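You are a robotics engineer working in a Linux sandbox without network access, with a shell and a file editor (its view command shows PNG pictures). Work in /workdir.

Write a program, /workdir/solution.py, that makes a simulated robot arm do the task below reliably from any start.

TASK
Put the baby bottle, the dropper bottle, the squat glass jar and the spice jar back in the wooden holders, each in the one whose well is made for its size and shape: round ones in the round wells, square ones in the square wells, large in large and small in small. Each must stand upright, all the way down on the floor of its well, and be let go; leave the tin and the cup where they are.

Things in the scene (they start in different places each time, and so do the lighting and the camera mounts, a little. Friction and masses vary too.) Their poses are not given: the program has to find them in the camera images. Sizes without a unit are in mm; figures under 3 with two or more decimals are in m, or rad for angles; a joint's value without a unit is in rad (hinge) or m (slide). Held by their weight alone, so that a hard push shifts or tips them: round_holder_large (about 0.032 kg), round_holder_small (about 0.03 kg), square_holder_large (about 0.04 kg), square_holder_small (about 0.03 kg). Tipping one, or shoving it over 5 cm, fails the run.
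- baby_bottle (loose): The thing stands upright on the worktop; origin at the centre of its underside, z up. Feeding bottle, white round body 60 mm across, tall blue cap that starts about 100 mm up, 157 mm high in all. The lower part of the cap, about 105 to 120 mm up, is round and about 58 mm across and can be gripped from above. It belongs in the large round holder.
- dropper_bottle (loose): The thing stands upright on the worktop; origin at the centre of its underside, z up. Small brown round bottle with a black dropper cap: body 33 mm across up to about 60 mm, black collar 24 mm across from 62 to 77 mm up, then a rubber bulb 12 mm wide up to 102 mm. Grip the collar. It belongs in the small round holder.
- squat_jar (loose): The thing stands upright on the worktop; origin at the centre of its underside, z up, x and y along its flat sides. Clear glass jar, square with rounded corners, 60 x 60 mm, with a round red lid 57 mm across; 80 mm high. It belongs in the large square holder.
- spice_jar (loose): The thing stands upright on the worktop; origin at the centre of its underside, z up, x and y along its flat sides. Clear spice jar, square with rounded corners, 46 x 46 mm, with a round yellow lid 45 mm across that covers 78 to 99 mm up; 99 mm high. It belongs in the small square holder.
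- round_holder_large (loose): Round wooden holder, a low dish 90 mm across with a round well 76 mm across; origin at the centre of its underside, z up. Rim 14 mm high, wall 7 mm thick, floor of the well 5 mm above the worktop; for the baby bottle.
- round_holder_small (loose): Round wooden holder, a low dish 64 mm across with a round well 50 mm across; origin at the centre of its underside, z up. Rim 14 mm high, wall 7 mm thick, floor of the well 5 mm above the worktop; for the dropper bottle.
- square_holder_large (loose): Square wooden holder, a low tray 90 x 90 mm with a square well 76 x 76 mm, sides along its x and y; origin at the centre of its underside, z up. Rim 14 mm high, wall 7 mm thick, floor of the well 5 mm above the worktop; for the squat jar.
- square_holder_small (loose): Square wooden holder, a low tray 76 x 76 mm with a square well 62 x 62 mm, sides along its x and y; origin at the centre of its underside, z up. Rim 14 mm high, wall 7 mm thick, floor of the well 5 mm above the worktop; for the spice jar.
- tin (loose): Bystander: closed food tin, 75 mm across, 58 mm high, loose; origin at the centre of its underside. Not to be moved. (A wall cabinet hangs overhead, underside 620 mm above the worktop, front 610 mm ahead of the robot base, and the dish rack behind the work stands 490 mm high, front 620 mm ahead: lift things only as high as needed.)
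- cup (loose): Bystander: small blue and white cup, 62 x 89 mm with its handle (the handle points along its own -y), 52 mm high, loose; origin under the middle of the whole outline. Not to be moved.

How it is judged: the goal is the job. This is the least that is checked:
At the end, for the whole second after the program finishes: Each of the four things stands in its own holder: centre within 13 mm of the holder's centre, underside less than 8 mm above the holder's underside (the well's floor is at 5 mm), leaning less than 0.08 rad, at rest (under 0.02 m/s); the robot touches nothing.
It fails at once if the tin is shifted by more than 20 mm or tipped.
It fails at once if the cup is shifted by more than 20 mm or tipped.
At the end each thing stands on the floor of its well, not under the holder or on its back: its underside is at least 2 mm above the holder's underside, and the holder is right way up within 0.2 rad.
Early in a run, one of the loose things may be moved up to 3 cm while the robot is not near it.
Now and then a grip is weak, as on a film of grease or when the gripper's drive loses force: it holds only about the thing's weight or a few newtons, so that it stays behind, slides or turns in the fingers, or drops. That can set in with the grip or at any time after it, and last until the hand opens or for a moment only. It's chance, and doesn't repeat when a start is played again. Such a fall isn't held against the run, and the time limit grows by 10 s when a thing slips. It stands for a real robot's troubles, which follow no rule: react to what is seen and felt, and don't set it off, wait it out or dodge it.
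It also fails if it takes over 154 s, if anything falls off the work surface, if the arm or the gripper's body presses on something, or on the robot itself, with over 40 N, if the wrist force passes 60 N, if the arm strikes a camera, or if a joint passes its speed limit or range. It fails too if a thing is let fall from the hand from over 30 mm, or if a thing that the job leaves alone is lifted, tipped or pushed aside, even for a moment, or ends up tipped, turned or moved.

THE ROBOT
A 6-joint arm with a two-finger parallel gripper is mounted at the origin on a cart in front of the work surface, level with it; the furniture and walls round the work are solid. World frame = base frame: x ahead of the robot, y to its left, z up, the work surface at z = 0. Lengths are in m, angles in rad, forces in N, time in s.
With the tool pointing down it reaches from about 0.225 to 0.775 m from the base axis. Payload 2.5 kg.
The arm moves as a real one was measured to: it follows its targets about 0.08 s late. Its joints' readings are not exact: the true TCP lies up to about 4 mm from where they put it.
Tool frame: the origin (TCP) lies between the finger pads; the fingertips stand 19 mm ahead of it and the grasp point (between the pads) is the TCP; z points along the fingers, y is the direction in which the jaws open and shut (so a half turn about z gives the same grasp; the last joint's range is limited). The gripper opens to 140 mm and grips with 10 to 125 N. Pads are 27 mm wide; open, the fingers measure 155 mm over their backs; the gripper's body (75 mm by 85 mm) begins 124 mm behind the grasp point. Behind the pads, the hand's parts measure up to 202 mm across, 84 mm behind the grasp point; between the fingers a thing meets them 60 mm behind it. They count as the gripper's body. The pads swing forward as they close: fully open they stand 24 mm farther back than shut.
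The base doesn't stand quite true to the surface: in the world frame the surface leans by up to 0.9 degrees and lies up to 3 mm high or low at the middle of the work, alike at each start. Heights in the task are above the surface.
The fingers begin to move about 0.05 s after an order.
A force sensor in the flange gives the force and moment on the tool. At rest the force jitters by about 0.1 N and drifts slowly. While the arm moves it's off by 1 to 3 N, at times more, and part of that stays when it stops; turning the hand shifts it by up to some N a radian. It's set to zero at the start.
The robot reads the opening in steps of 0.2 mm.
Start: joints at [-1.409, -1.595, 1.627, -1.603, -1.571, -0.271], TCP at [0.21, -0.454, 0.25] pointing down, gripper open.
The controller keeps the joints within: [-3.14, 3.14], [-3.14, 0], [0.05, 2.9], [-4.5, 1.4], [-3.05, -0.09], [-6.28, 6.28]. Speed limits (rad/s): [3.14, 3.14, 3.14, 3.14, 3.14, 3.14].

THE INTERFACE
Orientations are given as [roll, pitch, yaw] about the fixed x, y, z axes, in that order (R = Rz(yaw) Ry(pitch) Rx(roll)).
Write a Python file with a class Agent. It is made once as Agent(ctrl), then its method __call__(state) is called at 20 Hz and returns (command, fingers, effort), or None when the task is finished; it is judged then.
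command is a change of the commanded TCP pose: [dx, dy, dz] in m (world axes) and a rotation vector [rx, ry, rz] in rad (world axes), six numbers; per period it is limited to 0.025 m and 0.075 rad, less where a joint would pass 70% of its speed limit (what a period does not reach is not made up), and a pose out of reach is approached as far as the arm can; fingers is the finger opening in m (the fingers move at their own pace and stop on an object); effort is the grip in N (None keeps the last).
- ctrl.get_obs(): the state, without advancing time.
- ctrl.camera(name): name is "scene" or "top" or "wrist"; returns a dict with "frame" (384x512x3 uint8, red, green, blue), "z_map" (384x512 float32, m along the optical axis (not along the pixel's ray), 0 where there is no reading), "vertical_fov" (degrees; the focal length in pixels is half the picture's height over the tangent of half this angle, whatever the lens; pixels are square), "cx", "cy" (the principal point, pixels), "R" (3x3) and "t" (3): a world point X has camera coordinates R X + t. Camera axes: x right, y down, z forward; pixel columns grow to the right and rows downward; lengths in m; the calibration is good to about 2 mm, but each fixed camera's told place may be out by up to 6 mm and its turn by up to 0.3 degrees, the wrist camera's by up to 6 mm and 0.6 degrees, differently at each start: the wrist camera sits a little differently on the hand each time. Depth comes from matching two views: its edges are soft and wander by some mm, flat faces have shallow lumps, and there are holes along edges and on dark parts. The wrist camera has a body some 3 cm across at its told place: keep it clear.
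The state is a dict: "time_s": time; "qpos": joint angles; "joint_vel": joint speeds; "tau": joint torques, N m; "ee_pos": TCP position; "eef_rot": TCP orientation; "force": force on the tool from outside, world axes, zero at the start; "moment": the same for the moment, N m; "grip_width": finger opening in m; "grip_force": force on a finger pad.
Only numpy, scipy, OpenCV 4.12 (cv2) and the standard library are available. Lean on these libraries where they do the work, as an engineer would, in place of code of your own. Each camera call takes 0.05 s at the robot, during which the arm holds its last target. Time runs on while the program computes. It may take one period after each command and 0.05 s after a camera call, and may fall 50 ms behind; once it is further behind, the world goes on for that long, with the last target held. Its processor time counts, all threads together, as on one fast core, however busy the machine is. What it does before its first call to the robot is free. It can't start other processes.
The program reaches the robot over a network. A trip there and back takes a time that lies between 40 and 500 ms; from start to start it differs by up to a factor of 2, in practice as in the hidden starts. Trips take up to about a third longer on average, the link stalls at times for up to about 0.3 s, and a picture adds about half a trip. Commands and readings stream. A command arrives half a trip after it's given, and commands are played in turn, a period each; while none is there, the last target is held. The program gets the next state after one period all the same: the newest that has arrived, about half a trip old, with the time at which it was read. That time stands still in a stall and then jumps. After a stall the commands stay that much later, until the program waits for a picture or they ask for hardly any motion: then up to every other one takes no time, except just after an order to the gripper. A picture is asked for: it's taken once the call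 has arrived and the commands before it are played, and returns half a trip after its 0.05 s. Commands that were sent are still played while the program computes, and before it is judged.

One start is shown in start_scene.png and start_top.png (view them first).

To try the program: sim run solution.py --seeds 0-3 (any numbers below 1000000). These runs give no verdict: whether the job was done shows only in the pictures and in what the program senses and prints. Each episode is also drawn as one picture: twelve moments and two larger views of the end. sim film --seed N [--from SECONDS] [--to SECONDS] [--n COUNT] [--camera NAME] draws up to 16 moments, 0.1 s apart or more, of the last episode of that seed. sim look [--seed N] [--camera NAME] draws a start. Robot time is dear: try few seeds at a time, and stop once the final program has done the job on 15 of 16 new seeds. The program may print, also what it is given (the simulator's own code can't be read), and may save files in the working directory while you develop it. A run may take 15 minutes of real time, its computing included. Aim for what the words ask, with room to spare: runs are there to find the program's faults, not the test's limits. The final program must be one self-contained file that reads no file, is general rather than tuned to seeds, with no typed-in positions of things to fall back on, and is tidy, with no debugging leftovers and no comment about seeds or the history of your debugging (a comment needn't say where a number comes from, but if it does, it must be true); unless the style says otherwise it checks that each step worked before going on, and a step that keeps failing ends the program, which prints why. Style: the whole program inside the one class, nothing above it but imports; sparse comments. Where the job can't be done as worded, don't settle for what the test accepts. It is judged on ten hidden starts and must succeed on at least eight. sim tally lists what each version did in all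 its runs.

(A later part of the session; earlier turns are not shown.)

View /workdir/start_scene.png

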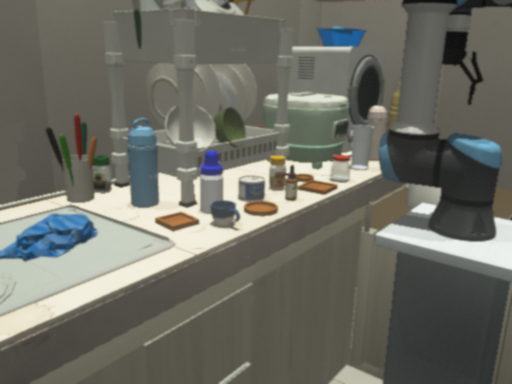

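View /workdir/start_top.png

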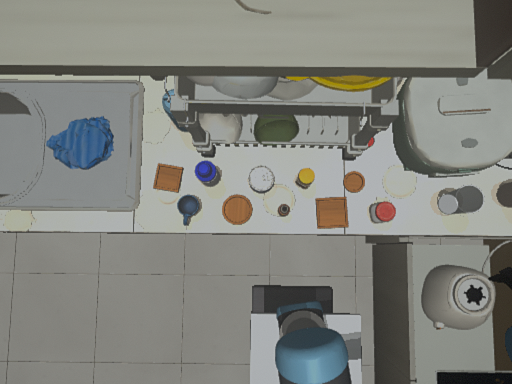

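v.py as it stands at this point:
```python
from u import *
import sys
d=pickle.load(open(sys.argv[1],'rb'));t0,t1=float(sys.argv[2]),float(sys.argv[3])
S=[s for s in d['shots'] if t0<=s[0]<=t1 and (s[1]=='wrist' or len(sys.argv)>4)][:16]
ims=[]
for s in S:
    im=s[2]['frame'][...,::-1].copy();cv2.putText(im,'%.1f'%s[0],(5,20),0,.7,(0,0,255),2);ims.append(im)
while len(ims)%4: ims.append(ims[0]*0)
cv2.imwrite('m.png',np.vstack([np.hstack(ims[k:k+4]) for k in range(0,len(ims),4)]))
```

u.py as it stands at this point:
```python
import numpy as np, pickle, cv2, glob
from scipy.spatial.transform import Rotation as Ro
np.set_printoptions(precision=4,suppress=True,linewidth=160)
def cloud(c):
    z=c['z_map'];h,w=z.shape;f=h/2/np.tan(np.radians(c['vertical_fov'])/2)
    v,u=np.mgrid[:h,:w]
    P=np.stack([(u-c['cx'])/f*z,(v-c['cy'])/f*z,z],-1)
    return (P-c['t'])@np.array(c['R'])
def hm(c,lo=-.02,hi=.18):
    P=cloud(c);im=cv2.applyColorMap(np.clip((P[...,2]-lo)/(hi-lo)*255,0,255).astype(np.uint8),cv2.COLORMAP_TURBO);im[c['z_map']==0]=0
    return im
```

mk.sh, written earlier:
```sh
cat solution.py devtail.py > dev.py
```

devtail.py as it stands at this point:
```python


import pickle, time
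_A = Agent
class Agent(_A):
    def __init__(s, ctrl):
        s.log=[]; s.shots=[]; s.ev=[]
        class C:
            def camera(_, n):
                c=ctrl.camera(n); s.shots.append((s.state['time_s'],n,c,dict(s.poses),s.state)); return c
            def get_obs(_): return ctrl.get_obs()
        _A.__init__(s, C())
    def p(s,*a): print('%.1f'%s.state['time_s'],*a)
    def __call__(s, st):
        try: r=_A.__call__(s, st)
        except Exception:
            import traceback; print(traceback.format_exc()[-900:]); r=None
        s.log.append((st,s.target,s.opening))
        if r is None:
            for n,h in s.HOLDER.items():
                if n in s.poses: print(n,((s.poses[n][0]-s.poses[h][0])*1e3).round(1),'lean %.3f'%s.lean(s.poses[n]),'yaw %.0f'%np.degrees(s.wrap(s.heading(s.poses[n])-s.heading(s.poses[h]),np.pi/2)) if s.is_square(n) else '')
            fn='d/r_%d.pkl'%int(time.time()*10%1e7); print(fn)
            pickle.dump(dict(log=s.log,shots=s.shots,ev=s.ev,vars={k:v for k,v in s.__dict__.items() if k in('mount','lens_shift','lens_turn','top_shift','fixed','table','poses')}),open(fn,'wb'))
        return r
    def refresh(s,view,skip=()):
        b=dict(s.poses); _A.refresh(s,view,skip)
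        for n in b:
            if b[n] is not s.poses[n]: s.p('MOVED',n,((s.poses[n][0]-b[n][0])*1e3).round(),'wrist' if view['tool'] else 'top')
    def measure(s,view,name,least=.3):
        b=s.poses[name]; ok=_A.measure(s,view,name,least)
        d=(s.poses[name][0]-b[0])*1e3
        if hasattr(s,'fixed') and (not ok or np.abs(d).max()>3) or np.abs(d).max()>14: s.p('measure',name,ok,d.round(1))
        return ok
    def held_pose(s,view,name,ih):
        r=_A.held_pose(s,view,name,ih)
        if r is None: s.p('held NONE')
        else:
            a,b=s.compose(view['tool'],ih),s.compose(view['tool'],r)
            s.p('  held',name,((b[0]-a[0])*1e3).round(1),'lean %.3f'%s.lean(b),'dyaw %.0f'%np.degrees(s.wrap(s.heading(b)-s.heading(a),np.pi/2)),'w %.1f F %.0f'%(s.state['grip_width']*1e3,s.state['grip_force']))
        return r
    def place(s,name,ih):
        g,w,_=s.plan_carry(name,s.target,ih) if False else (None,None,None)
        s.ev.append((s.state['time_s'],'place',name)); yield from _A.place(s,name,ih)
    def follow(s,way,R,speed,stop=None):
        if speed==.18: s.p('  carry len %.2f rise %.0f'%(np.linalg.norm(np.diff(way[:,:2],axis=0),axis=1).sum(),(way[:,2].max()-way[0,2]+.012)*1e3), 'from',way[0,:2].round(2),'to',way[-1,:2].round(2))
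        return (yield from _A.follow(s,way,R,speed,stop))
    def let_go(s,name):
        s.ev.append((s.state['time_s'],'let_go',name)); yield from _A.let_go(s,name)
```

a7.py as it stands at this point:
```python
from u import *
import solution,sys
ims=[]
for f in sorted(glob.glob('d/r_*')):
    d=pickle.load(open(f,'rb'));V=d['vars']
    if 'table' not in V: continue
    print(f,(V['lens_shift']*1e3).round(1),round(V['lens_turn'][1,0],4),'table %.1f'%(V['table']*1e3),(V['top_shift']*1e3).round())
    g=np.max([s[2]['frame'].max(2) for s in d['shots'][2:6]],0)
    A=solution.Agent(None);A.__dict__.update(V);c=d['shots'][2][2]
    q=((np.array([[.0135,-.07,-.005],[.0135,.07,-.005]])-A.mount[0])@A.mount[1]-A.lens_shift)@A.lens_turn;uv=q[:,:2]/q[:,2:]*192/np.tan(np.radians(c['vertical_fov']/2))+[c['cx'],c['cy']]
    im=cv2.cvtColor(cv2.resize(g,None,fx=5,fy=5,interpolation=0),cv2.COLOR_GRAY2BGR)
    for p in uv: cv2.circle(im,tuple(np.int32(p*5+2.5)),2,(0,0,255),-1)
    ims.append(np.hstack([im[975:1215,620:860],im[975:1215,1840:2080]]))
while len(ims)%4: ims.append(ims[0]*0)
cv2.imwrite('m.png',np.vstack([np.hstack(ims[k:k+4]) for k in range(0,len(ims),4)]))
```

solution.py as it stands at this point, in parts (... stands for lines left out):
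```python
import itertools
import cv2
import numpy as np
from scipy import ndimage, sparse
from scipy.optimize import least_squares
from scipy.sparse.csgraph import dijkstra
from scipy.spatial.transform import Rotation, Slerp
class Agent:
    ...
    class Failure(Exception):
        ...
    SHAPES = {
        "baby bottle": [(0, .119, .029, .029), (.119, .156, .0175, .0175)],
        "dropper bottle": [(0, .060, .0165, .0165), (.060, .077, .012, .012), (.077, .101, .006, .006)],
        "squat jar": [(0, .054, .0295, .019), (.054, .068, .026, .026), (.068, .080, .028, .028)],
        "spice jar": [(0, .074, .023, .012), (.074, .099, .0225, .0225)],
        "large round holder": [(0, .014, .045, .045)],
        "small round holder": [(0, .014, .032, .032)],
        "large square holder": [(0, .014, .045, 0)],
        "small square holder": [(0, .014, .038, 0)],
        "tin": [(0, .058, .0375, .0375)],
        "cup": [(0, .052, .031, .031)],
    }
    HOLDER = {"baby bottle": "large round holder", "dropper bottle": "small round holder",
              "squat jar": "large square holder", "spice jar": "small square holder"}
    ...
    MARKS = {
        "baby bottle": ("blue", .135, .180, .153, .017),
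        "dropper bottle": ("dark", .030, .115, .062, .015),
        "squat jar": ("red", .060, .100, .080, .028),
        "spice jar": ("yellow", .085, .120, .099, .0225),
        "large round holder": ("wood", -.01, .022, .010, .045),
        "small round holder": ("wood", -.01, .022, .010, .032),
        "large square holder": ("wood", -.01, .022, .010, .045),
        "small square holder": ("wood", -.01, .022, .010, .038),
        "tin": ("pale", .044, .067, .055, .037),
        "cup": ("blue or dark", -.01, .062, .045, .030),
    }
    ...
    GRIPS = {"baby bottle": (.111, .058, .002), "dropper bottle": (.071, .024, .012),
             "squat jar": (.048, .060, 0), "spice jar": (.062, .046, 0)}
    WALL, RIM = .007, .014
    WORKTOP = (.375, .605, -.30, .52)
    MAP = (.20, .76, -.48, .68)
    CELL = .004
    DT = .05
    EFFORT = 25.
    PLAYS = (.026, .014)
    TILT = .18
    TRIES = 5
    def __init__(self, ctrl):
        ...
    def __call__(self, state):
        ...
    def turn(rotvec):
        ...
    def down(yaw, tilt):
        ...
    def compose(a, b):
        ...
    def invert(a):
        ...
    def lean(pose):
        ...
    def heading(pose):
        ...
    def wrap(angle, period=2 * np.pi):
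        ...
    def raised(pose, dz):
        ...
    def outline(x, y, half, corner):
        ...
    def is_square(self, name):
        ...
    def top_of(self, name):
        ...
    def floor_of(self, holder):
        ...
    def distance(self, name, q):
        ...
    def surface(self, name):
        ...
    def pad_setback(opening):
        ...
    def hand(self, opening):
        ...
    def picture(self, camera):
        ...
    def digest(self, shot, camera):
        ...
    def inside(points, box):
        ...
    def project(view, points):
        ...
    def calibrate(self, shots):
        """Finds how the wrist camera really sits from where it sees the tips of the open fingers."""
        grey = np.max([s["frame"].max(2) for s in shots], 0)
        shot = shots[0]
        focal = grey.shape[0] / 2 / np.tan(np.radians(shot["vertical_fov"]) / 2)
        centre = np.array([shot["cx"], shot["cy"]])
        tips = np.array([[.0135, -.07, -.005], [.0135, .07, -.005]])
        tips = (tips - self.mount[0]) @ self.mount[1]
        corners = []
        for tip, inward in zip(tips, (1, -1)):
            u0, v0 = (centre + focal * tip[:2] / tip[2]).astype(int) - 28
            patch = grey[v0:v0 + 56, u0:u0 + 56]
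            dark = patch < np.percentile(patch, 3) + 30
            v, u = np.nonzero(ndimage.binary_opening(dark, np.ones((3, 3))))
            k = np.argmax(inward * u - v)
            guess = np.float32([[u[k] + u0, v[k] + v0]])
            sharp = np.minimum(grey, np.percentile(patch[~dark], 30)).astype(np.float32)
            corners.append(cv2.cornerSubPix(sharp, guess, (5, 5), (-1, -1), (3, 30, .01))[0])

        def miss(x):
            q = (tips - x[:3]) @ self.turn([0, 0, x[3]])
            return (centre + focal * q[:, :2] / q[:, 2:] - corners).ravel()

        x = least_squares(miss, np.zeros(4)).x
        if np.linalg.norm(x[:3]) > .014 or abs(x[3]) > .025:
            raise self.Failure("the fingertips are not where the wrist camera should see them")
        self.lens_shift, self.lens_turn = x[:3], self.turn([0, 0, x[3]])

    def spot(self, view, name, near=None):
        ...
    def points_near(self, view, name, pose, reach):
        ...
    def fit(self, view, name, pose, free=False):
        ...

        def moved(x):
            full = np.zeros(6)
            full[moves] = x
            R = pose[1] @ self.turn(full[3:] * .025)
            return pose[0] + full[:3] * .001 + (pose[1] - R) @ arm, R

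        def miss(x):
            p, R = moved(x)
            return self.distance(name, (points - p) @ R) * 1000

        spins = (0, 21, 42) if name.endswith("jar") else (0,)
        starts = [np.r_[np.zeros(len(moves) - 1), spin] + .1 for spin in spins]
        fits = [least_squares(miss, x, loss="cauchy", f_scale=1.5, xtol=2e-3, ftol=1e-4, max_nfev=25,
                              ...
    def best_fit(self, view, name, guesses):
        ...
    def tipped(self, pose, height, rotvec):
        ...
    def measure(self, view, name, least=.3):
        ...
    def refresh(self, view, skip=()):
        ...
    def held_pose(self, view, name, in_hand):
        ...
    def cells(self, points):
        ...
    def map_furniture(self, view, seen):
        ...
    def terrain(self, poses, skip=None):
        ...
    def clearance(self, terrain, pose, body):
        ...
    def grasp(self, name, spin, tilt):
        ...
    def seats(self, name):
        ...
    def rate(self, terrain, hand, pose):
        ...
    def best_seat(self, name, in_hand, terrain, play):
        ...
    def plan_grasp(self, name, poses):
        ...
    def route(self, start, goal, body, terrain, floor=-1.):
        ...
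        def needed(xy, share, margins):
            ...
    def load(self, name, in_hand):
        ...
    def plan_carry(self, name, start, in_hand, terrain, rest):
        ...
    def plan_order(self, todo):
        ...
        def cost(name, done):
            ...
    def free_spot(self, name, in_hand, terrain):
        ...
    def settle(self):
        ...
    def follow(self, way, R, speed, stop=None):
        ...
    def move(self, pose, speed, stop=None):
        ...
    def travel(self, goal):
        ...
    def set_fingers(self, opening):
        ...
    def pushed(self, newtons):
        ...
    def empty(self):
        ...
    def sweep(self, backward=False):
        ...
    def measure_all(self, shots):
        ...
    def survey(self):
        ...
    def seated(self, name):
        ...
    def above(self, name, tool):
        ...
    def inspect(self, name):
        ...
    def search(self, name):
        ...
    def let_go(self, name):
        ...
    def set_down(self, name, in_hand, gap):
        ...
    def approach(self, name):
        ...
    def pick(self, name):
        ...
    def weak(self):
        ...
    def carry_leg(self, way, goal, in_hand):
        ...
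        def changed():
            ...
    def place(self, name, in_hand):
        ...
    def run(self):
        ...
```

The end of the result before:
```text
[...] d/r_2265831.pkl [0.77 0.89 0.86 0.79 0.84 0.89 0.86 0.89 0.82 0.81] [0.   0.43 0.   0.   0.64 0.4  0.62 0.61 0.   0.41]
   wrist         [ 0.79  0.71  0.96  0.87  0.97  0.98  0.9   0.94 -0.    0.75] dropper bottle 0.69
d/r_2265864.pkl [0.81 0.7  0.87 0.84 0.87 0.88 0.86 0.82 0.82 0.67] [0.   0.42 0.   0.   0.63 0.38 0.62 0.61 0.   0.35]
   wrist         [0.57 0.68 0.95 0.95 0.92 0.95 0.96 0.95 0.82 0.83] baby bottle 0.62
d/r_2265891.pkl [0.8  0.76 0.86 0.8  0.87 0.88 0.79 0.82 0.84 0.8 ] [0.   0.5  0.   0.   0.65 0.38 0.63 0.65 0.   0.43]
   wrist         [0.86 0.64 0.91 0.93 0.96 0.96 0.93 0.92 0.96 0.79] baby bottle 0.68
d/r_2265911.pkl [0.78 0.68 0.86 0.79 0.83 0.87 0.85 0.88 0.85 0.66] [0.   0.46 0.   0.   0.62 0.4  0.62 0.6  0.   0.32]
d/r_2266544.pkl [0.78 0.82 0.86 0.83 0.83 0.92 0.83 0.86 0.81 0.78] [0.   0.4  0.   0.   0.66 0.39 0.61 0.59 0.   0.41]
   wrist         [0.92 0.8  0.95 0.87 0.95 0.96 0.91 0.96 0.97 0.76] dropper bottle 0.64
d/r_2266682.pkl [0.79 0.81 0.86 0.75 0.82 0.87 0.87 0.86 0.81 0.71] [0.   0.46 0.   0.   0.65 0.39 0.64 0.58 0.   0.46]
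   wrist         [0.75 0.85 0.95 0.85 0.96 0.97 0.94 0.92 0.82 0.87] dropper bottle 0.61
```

```bash
cd /workdir; python3 - <<'E'
s=open('devtail.py').read()
s=s.replace("        g,w,_=s.plan_carry(name,s.target,ih) if False else (None,None,None)\n","")
s=s.replace("            s.p('  held'","            if np.abs(b[0]-a[0]).max()>.0025 or s.lean(b)>.035: s.p('  held'")
s=s.replace("if speed==.18: s.p('  carry len %.2f rise %.0f'%(np.linalg.norm(np.diff(way[:,:2],axis=0),axis=1).sum(),(way[:,2].max()-way[0,2]+.012)*1e3), 'from',way[0,:2].round(2),'to',way[-1,:2].round(2))","if speed==.18: s.legs.append('%.0fs:%.0fcm/%.0f'%(s.state['time_s'],100*np.linalg.norm(np.diff(way[:,:2],axis=0),axis=1).sum(),(way[:,2].max()-way[0,2])*1e3))")
s=s.replace("s.ev=[]","s.ev=[]; s.legs=[]; s.f0=None")
s=s.replace("""            for n,h in s.HOLDER.items():
                if n in s.poses: print(n,((s.poses[n][0]-s.poses[h][0])*1e3).round(1),'lean %.3f'%s.lean(s.poses[n]),'yaw %.0f'%np.degrees(s.wrap(s.heading(s.poses[n])-s.heading(s.poses[h]),np.pi/2)) if s.is_square(n) else '')
""","""            print(*s.legs)
            print(*['%s %s l%.2f y%.0f;'%(n[:5],((s.poses[n][0]-s.poses[h][0])*1e3).round(1),s.lean(s.poses[n]),np.degrees(s.wrap(s.heading(s.poses[n])-s.heading(s.poses[h]),np.pi/2))*s.is_square(n)) for n,h in s.HOLDER.items() if n in s.poses])
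""")
s=s.replace("        s.log.append((st,","""        F=st['grip_force']
        if s.opening>0: s.f0=None
        elif s.f0 is None:
            if F>5 and abs(s.log[-1][0]['grip_force']-F)<1: s.f0=F
        elif abs(F-s.f0)>4: s.p('GRIP %.0f -> %.0f w %.1f z %.0f'%(s.f0,F,st['grip_width']*1e3,st['ee_pos'][2]*1e3)); s.f0=F
        s.log.append((st,""")
open('devtail.py','w').write(s)
E
sh mk.sh; sim run dev.py --seeds 13,17-23 | grep -v "^seed.*drawn\|printed:" | sed 's/peaks (.*limit)://'
```

```text
seed 13: ran (66.5 s, 3.82 s of it while the program computed)
   {'wrist_N': 8.06, 'joint_speed': 0.54}
    7.2 measure small square holder True [  9.4 -22.8  -3.1]
    23.0 GRIP 27 -> 17 w 57.0 z 44
    23.4 GRIP 17 -> 12 w 57.0 z 54
    23.5   held squat jar [ -0.6  -0.3 -11.9] lean 0.007 dyaw -0 w 56.8 F 15
    The squat jar did not come up firmly.
    All four things stand in their holders.
    13s:13cm/15 30s:25cm/19 32s:27cm/38 44s:27cm/13 54s:23cm/14
    baby  [0.8 2.1 5. ] l0.00 y-0; dropp [1.1 0.4 4.5] l0.00 y0; squat [0.4 0.6 6.2] l0.00 y-0; spice [1.  0.2 6.6] l0.00 y1;
    d/r_2271036.pkl
seed 17: ran (58.77 s, 3.58 s of it while the program computed)
   {'wrist_N': 13.07, 'joint_speed': 0.54}
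    7.5 measure squat jar True [21.6 12.4 -2. ]
    10.3 MOVED baby bottle [-1. -1.  1.] wrist
    29.2 MOVED baby bottle [ 0.  0. -1.] wrist
    All four things stand in their holders.
    14s:12cm/14 24s:26cm/14 34s:25cm/1 36s:32cm/16 46s:11cm/13
    baby  [0.5 0.3 5.5] l0.00 y0; dropp [0.7 1.3 4.7] l0.00 y0; squat [-0.2  0.4  6.7] l0.00 y1; spice [ 0.2 -0.3  7. ] l0.00 y3;
    d/r_2270876.pkl
seed 18: ran (66.78 s, 3.72 s of it while the program computed)
   {'wrist_N': 12.57, 'joint_speed': 0.54}
    7.7 measure small square holder True [14.8 -9.   4.3]
    10.0 MOVED dropper bottle [ 1. -0. -2.] wrist
    31.0 MOVED baby bottle [ 0. -0. -1.] wrist
    42.5 MOVED baby bottle [-0.  0.  1.] wrist
    46.7 GRIP 22 -> 11 w 22.8 z 81
    46.8 GRIP 11 -> 7 w 23.2 z 81
    47.1   held dropper bottle [ 0.3  0.5 -8.7] lean 0.015 dyaw -0 w 22.5 F 8
    The dropper bottle did not come up firmly.
    49.7 measure dropper bottle True [0.8 0.5 4.4]
    All four things stand in their holders.
    14s:11cm/15 24s:25cm/13 26s:14cm/8 37s:24cm/19 54s:27cm/16
    baby  [1.  1.1 5. ] l0.00 y-0; dropp [1.  0.1 4.3] l0.00 y0; squat [-0.6  0.1  6.5] l0.00 y1; spice [0.5 0.6 6.7] l0.00 y-0;
    d/r_2271068.pkl
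seed 19: ran (59.53 s, 3.37 s of it while the program computed)
   {'wrist_N': 9.78, 'joint_speed': 0.54}
    7.3 measure squat jar True [-19.2 -23.1  -8.2]
    12.9   held squat jar [-1.5  2.8 -0.3] lean 0.012 dyaw 1 w 56.8 F 27
    14.3 measure large square holder True [-0.2 -3.2  0.6]
    22.9 GRIP 25 -> 7 w 57.7 z 101
    23.0 GRIP 7 -> 27 w 56.1 z 104
    23.2   held baby bottle [-1.1  3.5 -1.9] lean 0.005 dyaw 0 w 56.1 F 27
    33.3   held spice jar [0.1 4.9 0.1] lean 0.021 dyaw -1 w 44.9 F 25
    All four things stand in their holders.
    13s:10cm/15 23s:13cm/15 33s:14cm/16 44s:18cm/24 46s:25cm/36 48s:18cm/15
    baby  [ 2.6 -0.2  5.4] l0.00 y-0; dropp [0.  0.3 4.6] l0.00 y-0; squat [0.5 0.4 6.6] l0.00 y2; spice [ 0.9 -3.   7. ] l0.00 y1;
    d/r_2270954.pkl
seed 20: ran (60.54 s, 3.32 s of it while the program computed)
   {'wrist_N': 9.4, 'joint_speed': 0.54}
    7.3 measure small round holder True [-20.6  -2.6  -5.7]
    24.8   held squat jar [ 0.3  0.8 -4.4] lean 0.019 dyaw 1 w 56.4 F 30
    All four things stand in their holders.
    14s:14cm/15 25s:14cm/14 25s:13cm/14 36s:31cm/57 46s:19cm/18 48s:24cm/36
    baby  [ 0.4 -0.3  5.5] l0.00 y0; dropp [ 1.2 -0.1  4.8] l0.00 y-0; squat [0.  1.3 6.8] l0.00 y0; spice [ 1.5 -0.8  7.2] l0.00 y2;
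    d/r_2271704.pkl
seed 21: ran (61.15 s, 3.71 s of it while the program computed)
   {'wrist_N': 9.07, 'joint_speed': 0.54}
    6.8 measure spice jar True [20.4 -9.1 -7.7]
    All four things stand in their holders.
    13s:24cm/16 24s:26cm/16 26s:25cm/1 28s:14cm/1 38s:25cm/15 40s:14cm/15 49s:24cm/14
    baby  [0.9 0.8 5. ] l0.00 y0; dropp [0.4 0.  4.3] l0.00 y0; squat [0.4 1.  6.6] l0.00 y1; spice [ 0.5 -1.2  6.8] l0.00 y3;
    d/r_2271822.pkl
seed 22: ran (64.11 s, 3.59 s of it while the program computed)
   {'wrist_N': 10.09, 'joint_speed': 0.54}
    7.6 MOVED baby bottle [-10.  18.   0.] top
    24.1 measure baby bottle True [-0.6 -6.1 -0.1]
    35.4 MOVED baby bottle [ 0. -0. -0.] wrist
    All four things stand in their holders.
    14s:26cm/13 17s:11cm/0 28s:26cm/12 30s:11cm/0 39s:25cm/72 41s:27cm/17 51s:23cm/13
    baby  [ 0.5 -0.   5. ] l0.00 y0; dropp [-0.2  0.6  4.3] l0.00 y0; squat [0.4 0.5 6.6] l0.00 y0; spice [ 1.2 -0.7  6.6] l0.00 y-1;
    d/r_2271934.pkl
seed 23: ran (62.21 s, 3.25 s of it while the program computed)
   {'wrist_N': 10.6, 'joint_speed': 0.54}
    All four things stand in their holders.
    14s:22cm/16 25s:25cm/16 35s:25cm/4 37s:26cm/50 49s:25cm/15
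    baby  [ 0.6 -0.3  5.1] l0.00 y-0; dropp [0.1 0.2 4.6] l0.00 y-0; squat [-0.1  1.   6.4] l0.00 y1; spice [ 0.8 -0.4  6.8] l0.00 y3;
    d/r_2271912.pkl
8 run
```

```bash
cd /workdir; sed -i "s/glob.glob('d\/r_\*')/glob.glob('d\/r_227*')/" a7.py; python3 a7.py; cp m.png m2.png; python3 v.py d/r_2270954.pkl 9 40; cat > a9.py <<'E'
from u import *
import solution,sys,time
for f in sys.argv[1:]:
  d=pickle.load(open(f,'rb'));A=solution.Agent(None);A.__dict__.update(d['vars'])
  for t,n,c,poses,st in d['shots'][6:]:
    if n!='wrist' or t>45: continue
    v=A.digest(c,n);told=A.compose(A.invert((c['t'],c['R'])),(A.lens_shift,A.lens_turn))
    print(t,'level',np.degrees(Ro.from_matrix(v['eye'][1]@told[1].T).as_rotvec()).round(2),'table %.1f'%(v['table']*1e3),v['tool'][0].round(3),'w %.0f'%(st['grip_width']*1e3),np.degrees(Ro.from_matrix(v['tool'][1]).as_euler('xyz')).round())
E
python3 a9.py d/r_2270954.pkl
```

View /workdir/m.png

```text
d/r_2270876.pkl [-0.1  3.4  6.3] -0.0063 table -2.8 [ 6. -4. -2.]
d/r_2270954.pkl [5.6 0.8 9.7] -0.0077 table -9.7 [ 0. -5. -7.]
d/r_2271036.pkl [-4.1  0.6  4.3] -0.0011 table -1.6 [-4. -4. -4.]
d/r_2271068.pkl [-1.6 -3.3  5. ] -0.0041 table -2.0 [-2. -6.  5.]
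d/r_2271704.pkl [-0.6  0.   3.5] 0.006 table -2.8 [ 3.  5. -7.]
d/r_2271822.pkl [-1.3  2.5  4.1] 0.0011 table -2.3 [-3. -6. -6.]
d/r_2271912.pkl [-1.7 -2.   6.2] -0.004 table -1.7 [-2.  4.  1.]
d/r_2271934.pkl [-1.5 -0.3 -0.8] 0.0057 table -1.6 [ 2.  1. -5.]
9.6917 level [ 0.94 -0.57 -0.  ] table -10.5 [0.518 0.269 0.114] w 86 [-180.   10.  177.]
12.8583 level [ 0.94 -0.55 -0.  ] table -10.3 [0.518 0.268 0.046] w 57 [-180.   10.  178.]
14.1083 level [ 0.78 -0.47  0.  ] table -10.5 [0.453 0.348 0.061] w 57 [180.  11. 160.]
17.65 level [ 0.81 -0.51 -0.  ] table -10.7 [0.454 0.344 0.12 ] w 86 [180.  11. 162.]
20.075 level [ 0.93 -0.74  0.  ] table -9.8 [0.449 0.081 0.192] w 84 [180.  10. 180.]
23.2167 level [ 0.93 -0.71 -0.  ] table -9.7 [0.448 0.082 0.113] w 56 [180.  10. 180.]
24.525 level [ 0.98 -0.56  0.  ] table -10.3 [0.452 0.211 0.126] w 56 [ 180.   11. -180.]
27.8833 level [ 0.97 -0.62  0.  ] table -10.4 [0.453 0.21  0.195] w 84 [180.  11. 180.]
29.9667 level [ 0.91 -0.77 -0.  ] table -8.7 [ 0.45  -0.063  0.135] w 72 [ 180.   10. -169.]
33.2583 level [ 0.85 -0.75 -0.  ] table -8.6 [ 0.447 -0.061  0.064] w 45 [ 180.   10. -173.]
34.6167 level [ 0.83 -0.8  -0.  ] table -7.5 [ 0.45  -0.201  0.079] w 45 [-179.   10. -172.]
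37.8667 level [ 0.81 -0.84 -0.  ] table -7.7 [ 0.449 -0.201  0.143] w 72 [-179.   10. -169.]
41.025 level [ 0.91 -0.53 -0.  ] table -11.3 [0.542 0.429 0.134] w 50 [-180.   10. -180.]
43.7667 level [ 0.89 -0.52 -0.  ] table -11.2 [0.541 0.428 0.083] w 29 [-180.   10. -180.]
```

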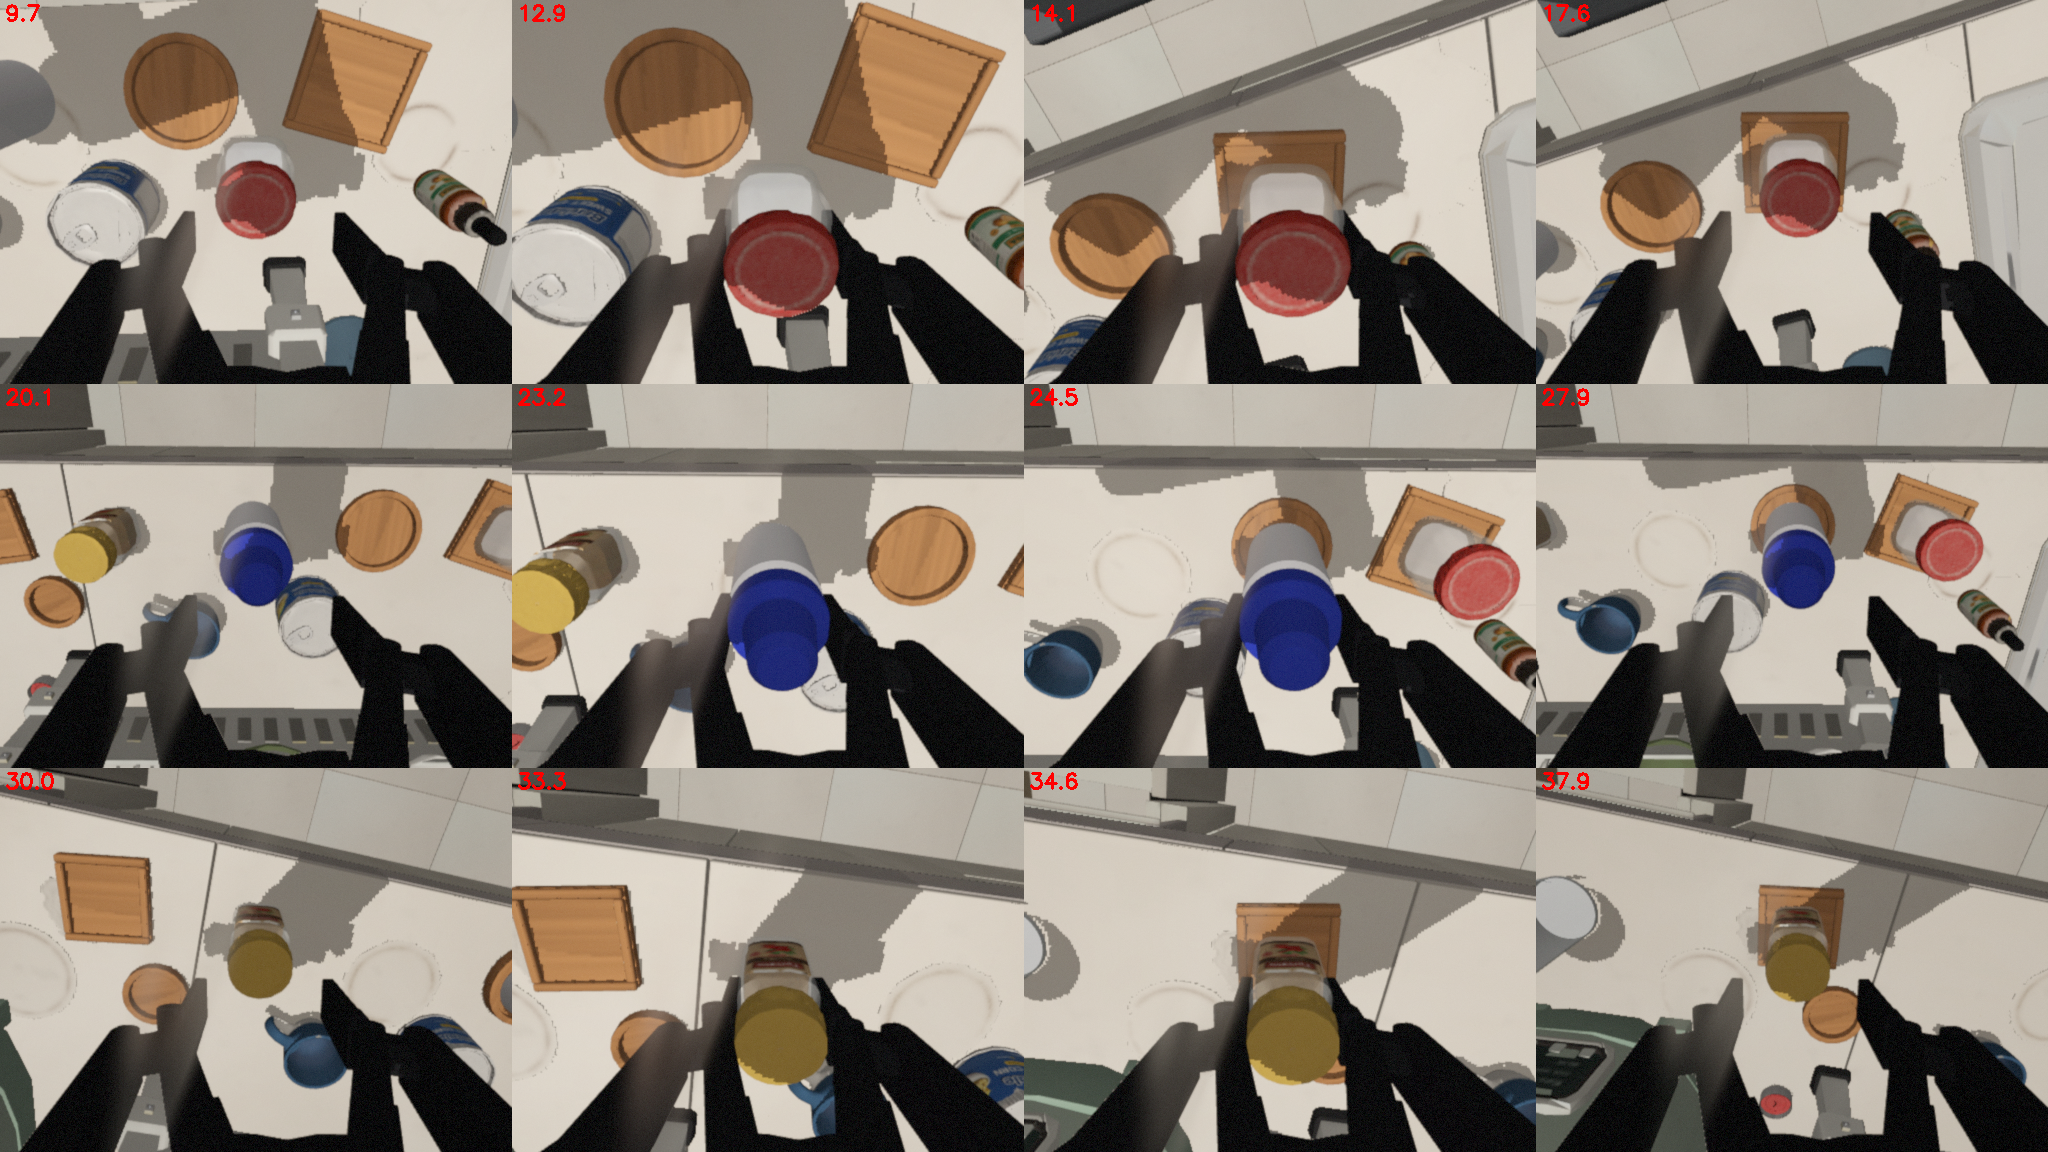

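```bash
cd /workdir; cat > edlib.py <<'E'
s=open('solution.py').read()
def rep(a,b):
    global s
    assert s.count(a)==1,(s.count(a),a)
    s=s.replace(a,b)
def between(a,b,new):
    global s
    i=s.index(a);j=s.index(b,i) if b else len(s)
    s=s[:i]+new+s[j:]
def save(): open('solution.py','w').write(s)
E
python3 - <<'E'
exec(open('edlib.py').read())
between("            patch = grey[v0:v0 + 56","        def miss(x):\n            q = (tips",'''            v, u = np.indices((17, 17)) - 8
            corner = np.float32((v < 0) | (inward * u > 0))
            match = cv2.matchTemplate(grey[v0:v0 + 56, u0:u0 + 56], corner, cv2.TM_CCOEFF_NORMED)
            guess = np.float32([cv2.minMaxLoc(match)[3]]) + np.float32([u0 + 8, v0 + 8])
            corners.append(cv2.cornerSubPix(grey, guess, (5, 5), (-1, -1), (3, 30, .01))[0])

''')
rep('''grey = np.max([s["frame"].max(2) for s in shots], 0)''','''grey = np.float32(np.max([s["frame"].max(2) for s in shots], 0))''')
rep('''            raise self.Failure("the fingertips are not where the wrist camera should see them")
        self.lens_shift, self.lens_turn = x[:3], self.turn([0, 0, x[3]])''','''            print("The fingertips are not seen clearly; the wrist camera is taken to sit as told.")
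        else:
            self.lens_shift, self.lens_turn = x[:3], self.turn([0, 0, x[3]])''')
save()
s=open('a7.py').read().replace("r_227*","r_*").replace("A.__dict__.update(V);","A.__dict__.update(V);A.calibrate([s[2] for s in d['shots'][2:6]]);print('      new',(A.lens_shift*1e3).round(1),'table %.1f'%(1e3*np.mean([A.digest(s[2],'wrist')['table'] for s in d['shots'][2:6]])));")
open('a7.py','w').write(s)
E
python3 a7.py
```

View /workdir/m.png

```text
d/r_2264644.pkl [-0.5  3.2 -2.4] 0.0083 table -3.3 [ 6. -2. -0.]
      new [-0.5  3.2 -2.5] table -3.3
d/r_2264647.pkl [-0.4  0.4  3.8] 0.0023 table -1.5 [ 0.  5. -0.]
      new [-0.4  0.4  3.7] table -1.4
d/r_2265804.pkl [0.2 1.6 5.5] 0.0003 table -1.9 [ 0. -4. -0.]
      new [0.2 1.6 5.5] table -1.9
d/r_2265831.pkl [ 3.6 -1.6 -2.3] 0.0055 table -2.7 [-0. -3. -0.]
      new [ 3.6 -1.6 -2.3] table -2.7
d/r_2265864.pkl [-3.1 -3.1 -1.2] -0.0018 table -4.2 [ 8.  0. -0.]
      new [-3.1 -3.1 -1.3] table -4.2
d/r_2265891.pkl [-1.7 -1.6  1.8] 0.0035 table -2.1 [ 3. -7. -0.]
      new [-1.7 -1.7  1.6] table -2.0
d/r_2266544.pkl [5.2 0.3 5.1] 0.0011 table -0.3 [-0. -4. -0.]
      new [5.2 0.3 5.1] table -0.3
d/r_2266682.pkl [ 0.1 -3.   3.5] -0.0009 table -0.4 [ 3.  5. -0.]
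      new [ 0.1 -3.   3.5] table -0.4
d/r_2270876.pkl [-0.1  3.4  6.3] -0.0063 table -2.8 [ 6. -4. -2.]
      new [-0.1  3.4  6.3] table -2.8
d/r_2270954.pkl [5.6 0.8 9.7] -0.0077 table -9.7 [ 0. -5. -7.]
      new [ 2.3 -0.   1. ] table -2.1
d/r_2271036.pkl [-4.1  0.6  4.3] -0.0011 table -1.6 [-4. -4. -4.]
      new [-4.1  0.6  4.2] table -1.5
d/r_2271068.pkl [-1.6 -3.3  5. ] -0.0041 table -2.0 [-2. -6.  5.]
      new [-1.6 -3.3  5. ] table -2.0
d/r_2271704.pkl [-0.6  0.   3.5] 0.006 table -2.8 [ 3.  5. -7.]
      new [-0.7 -0.   3.3] table -2.6
d/r_2271822.pkl [-1.3  2.5  4.1] 0.0011 table -2.3 [-3. -6. -6.]
      new [-1.3  2.5  4.1] table -2.3
d/r_2271912.pkl [-1.7 -2.   6.2] -0.004 table -1.7 [-2.  4.  1.]
      new [-1.7 -1.9  6.3] table -1.7
d/r_2271934.pkl [-1.5 -0.3 -0.8] 0.0057 table -1.6 [ 2.  1. -5.]
      new [-1.5 -0.3 -0.8] table -1.6
```

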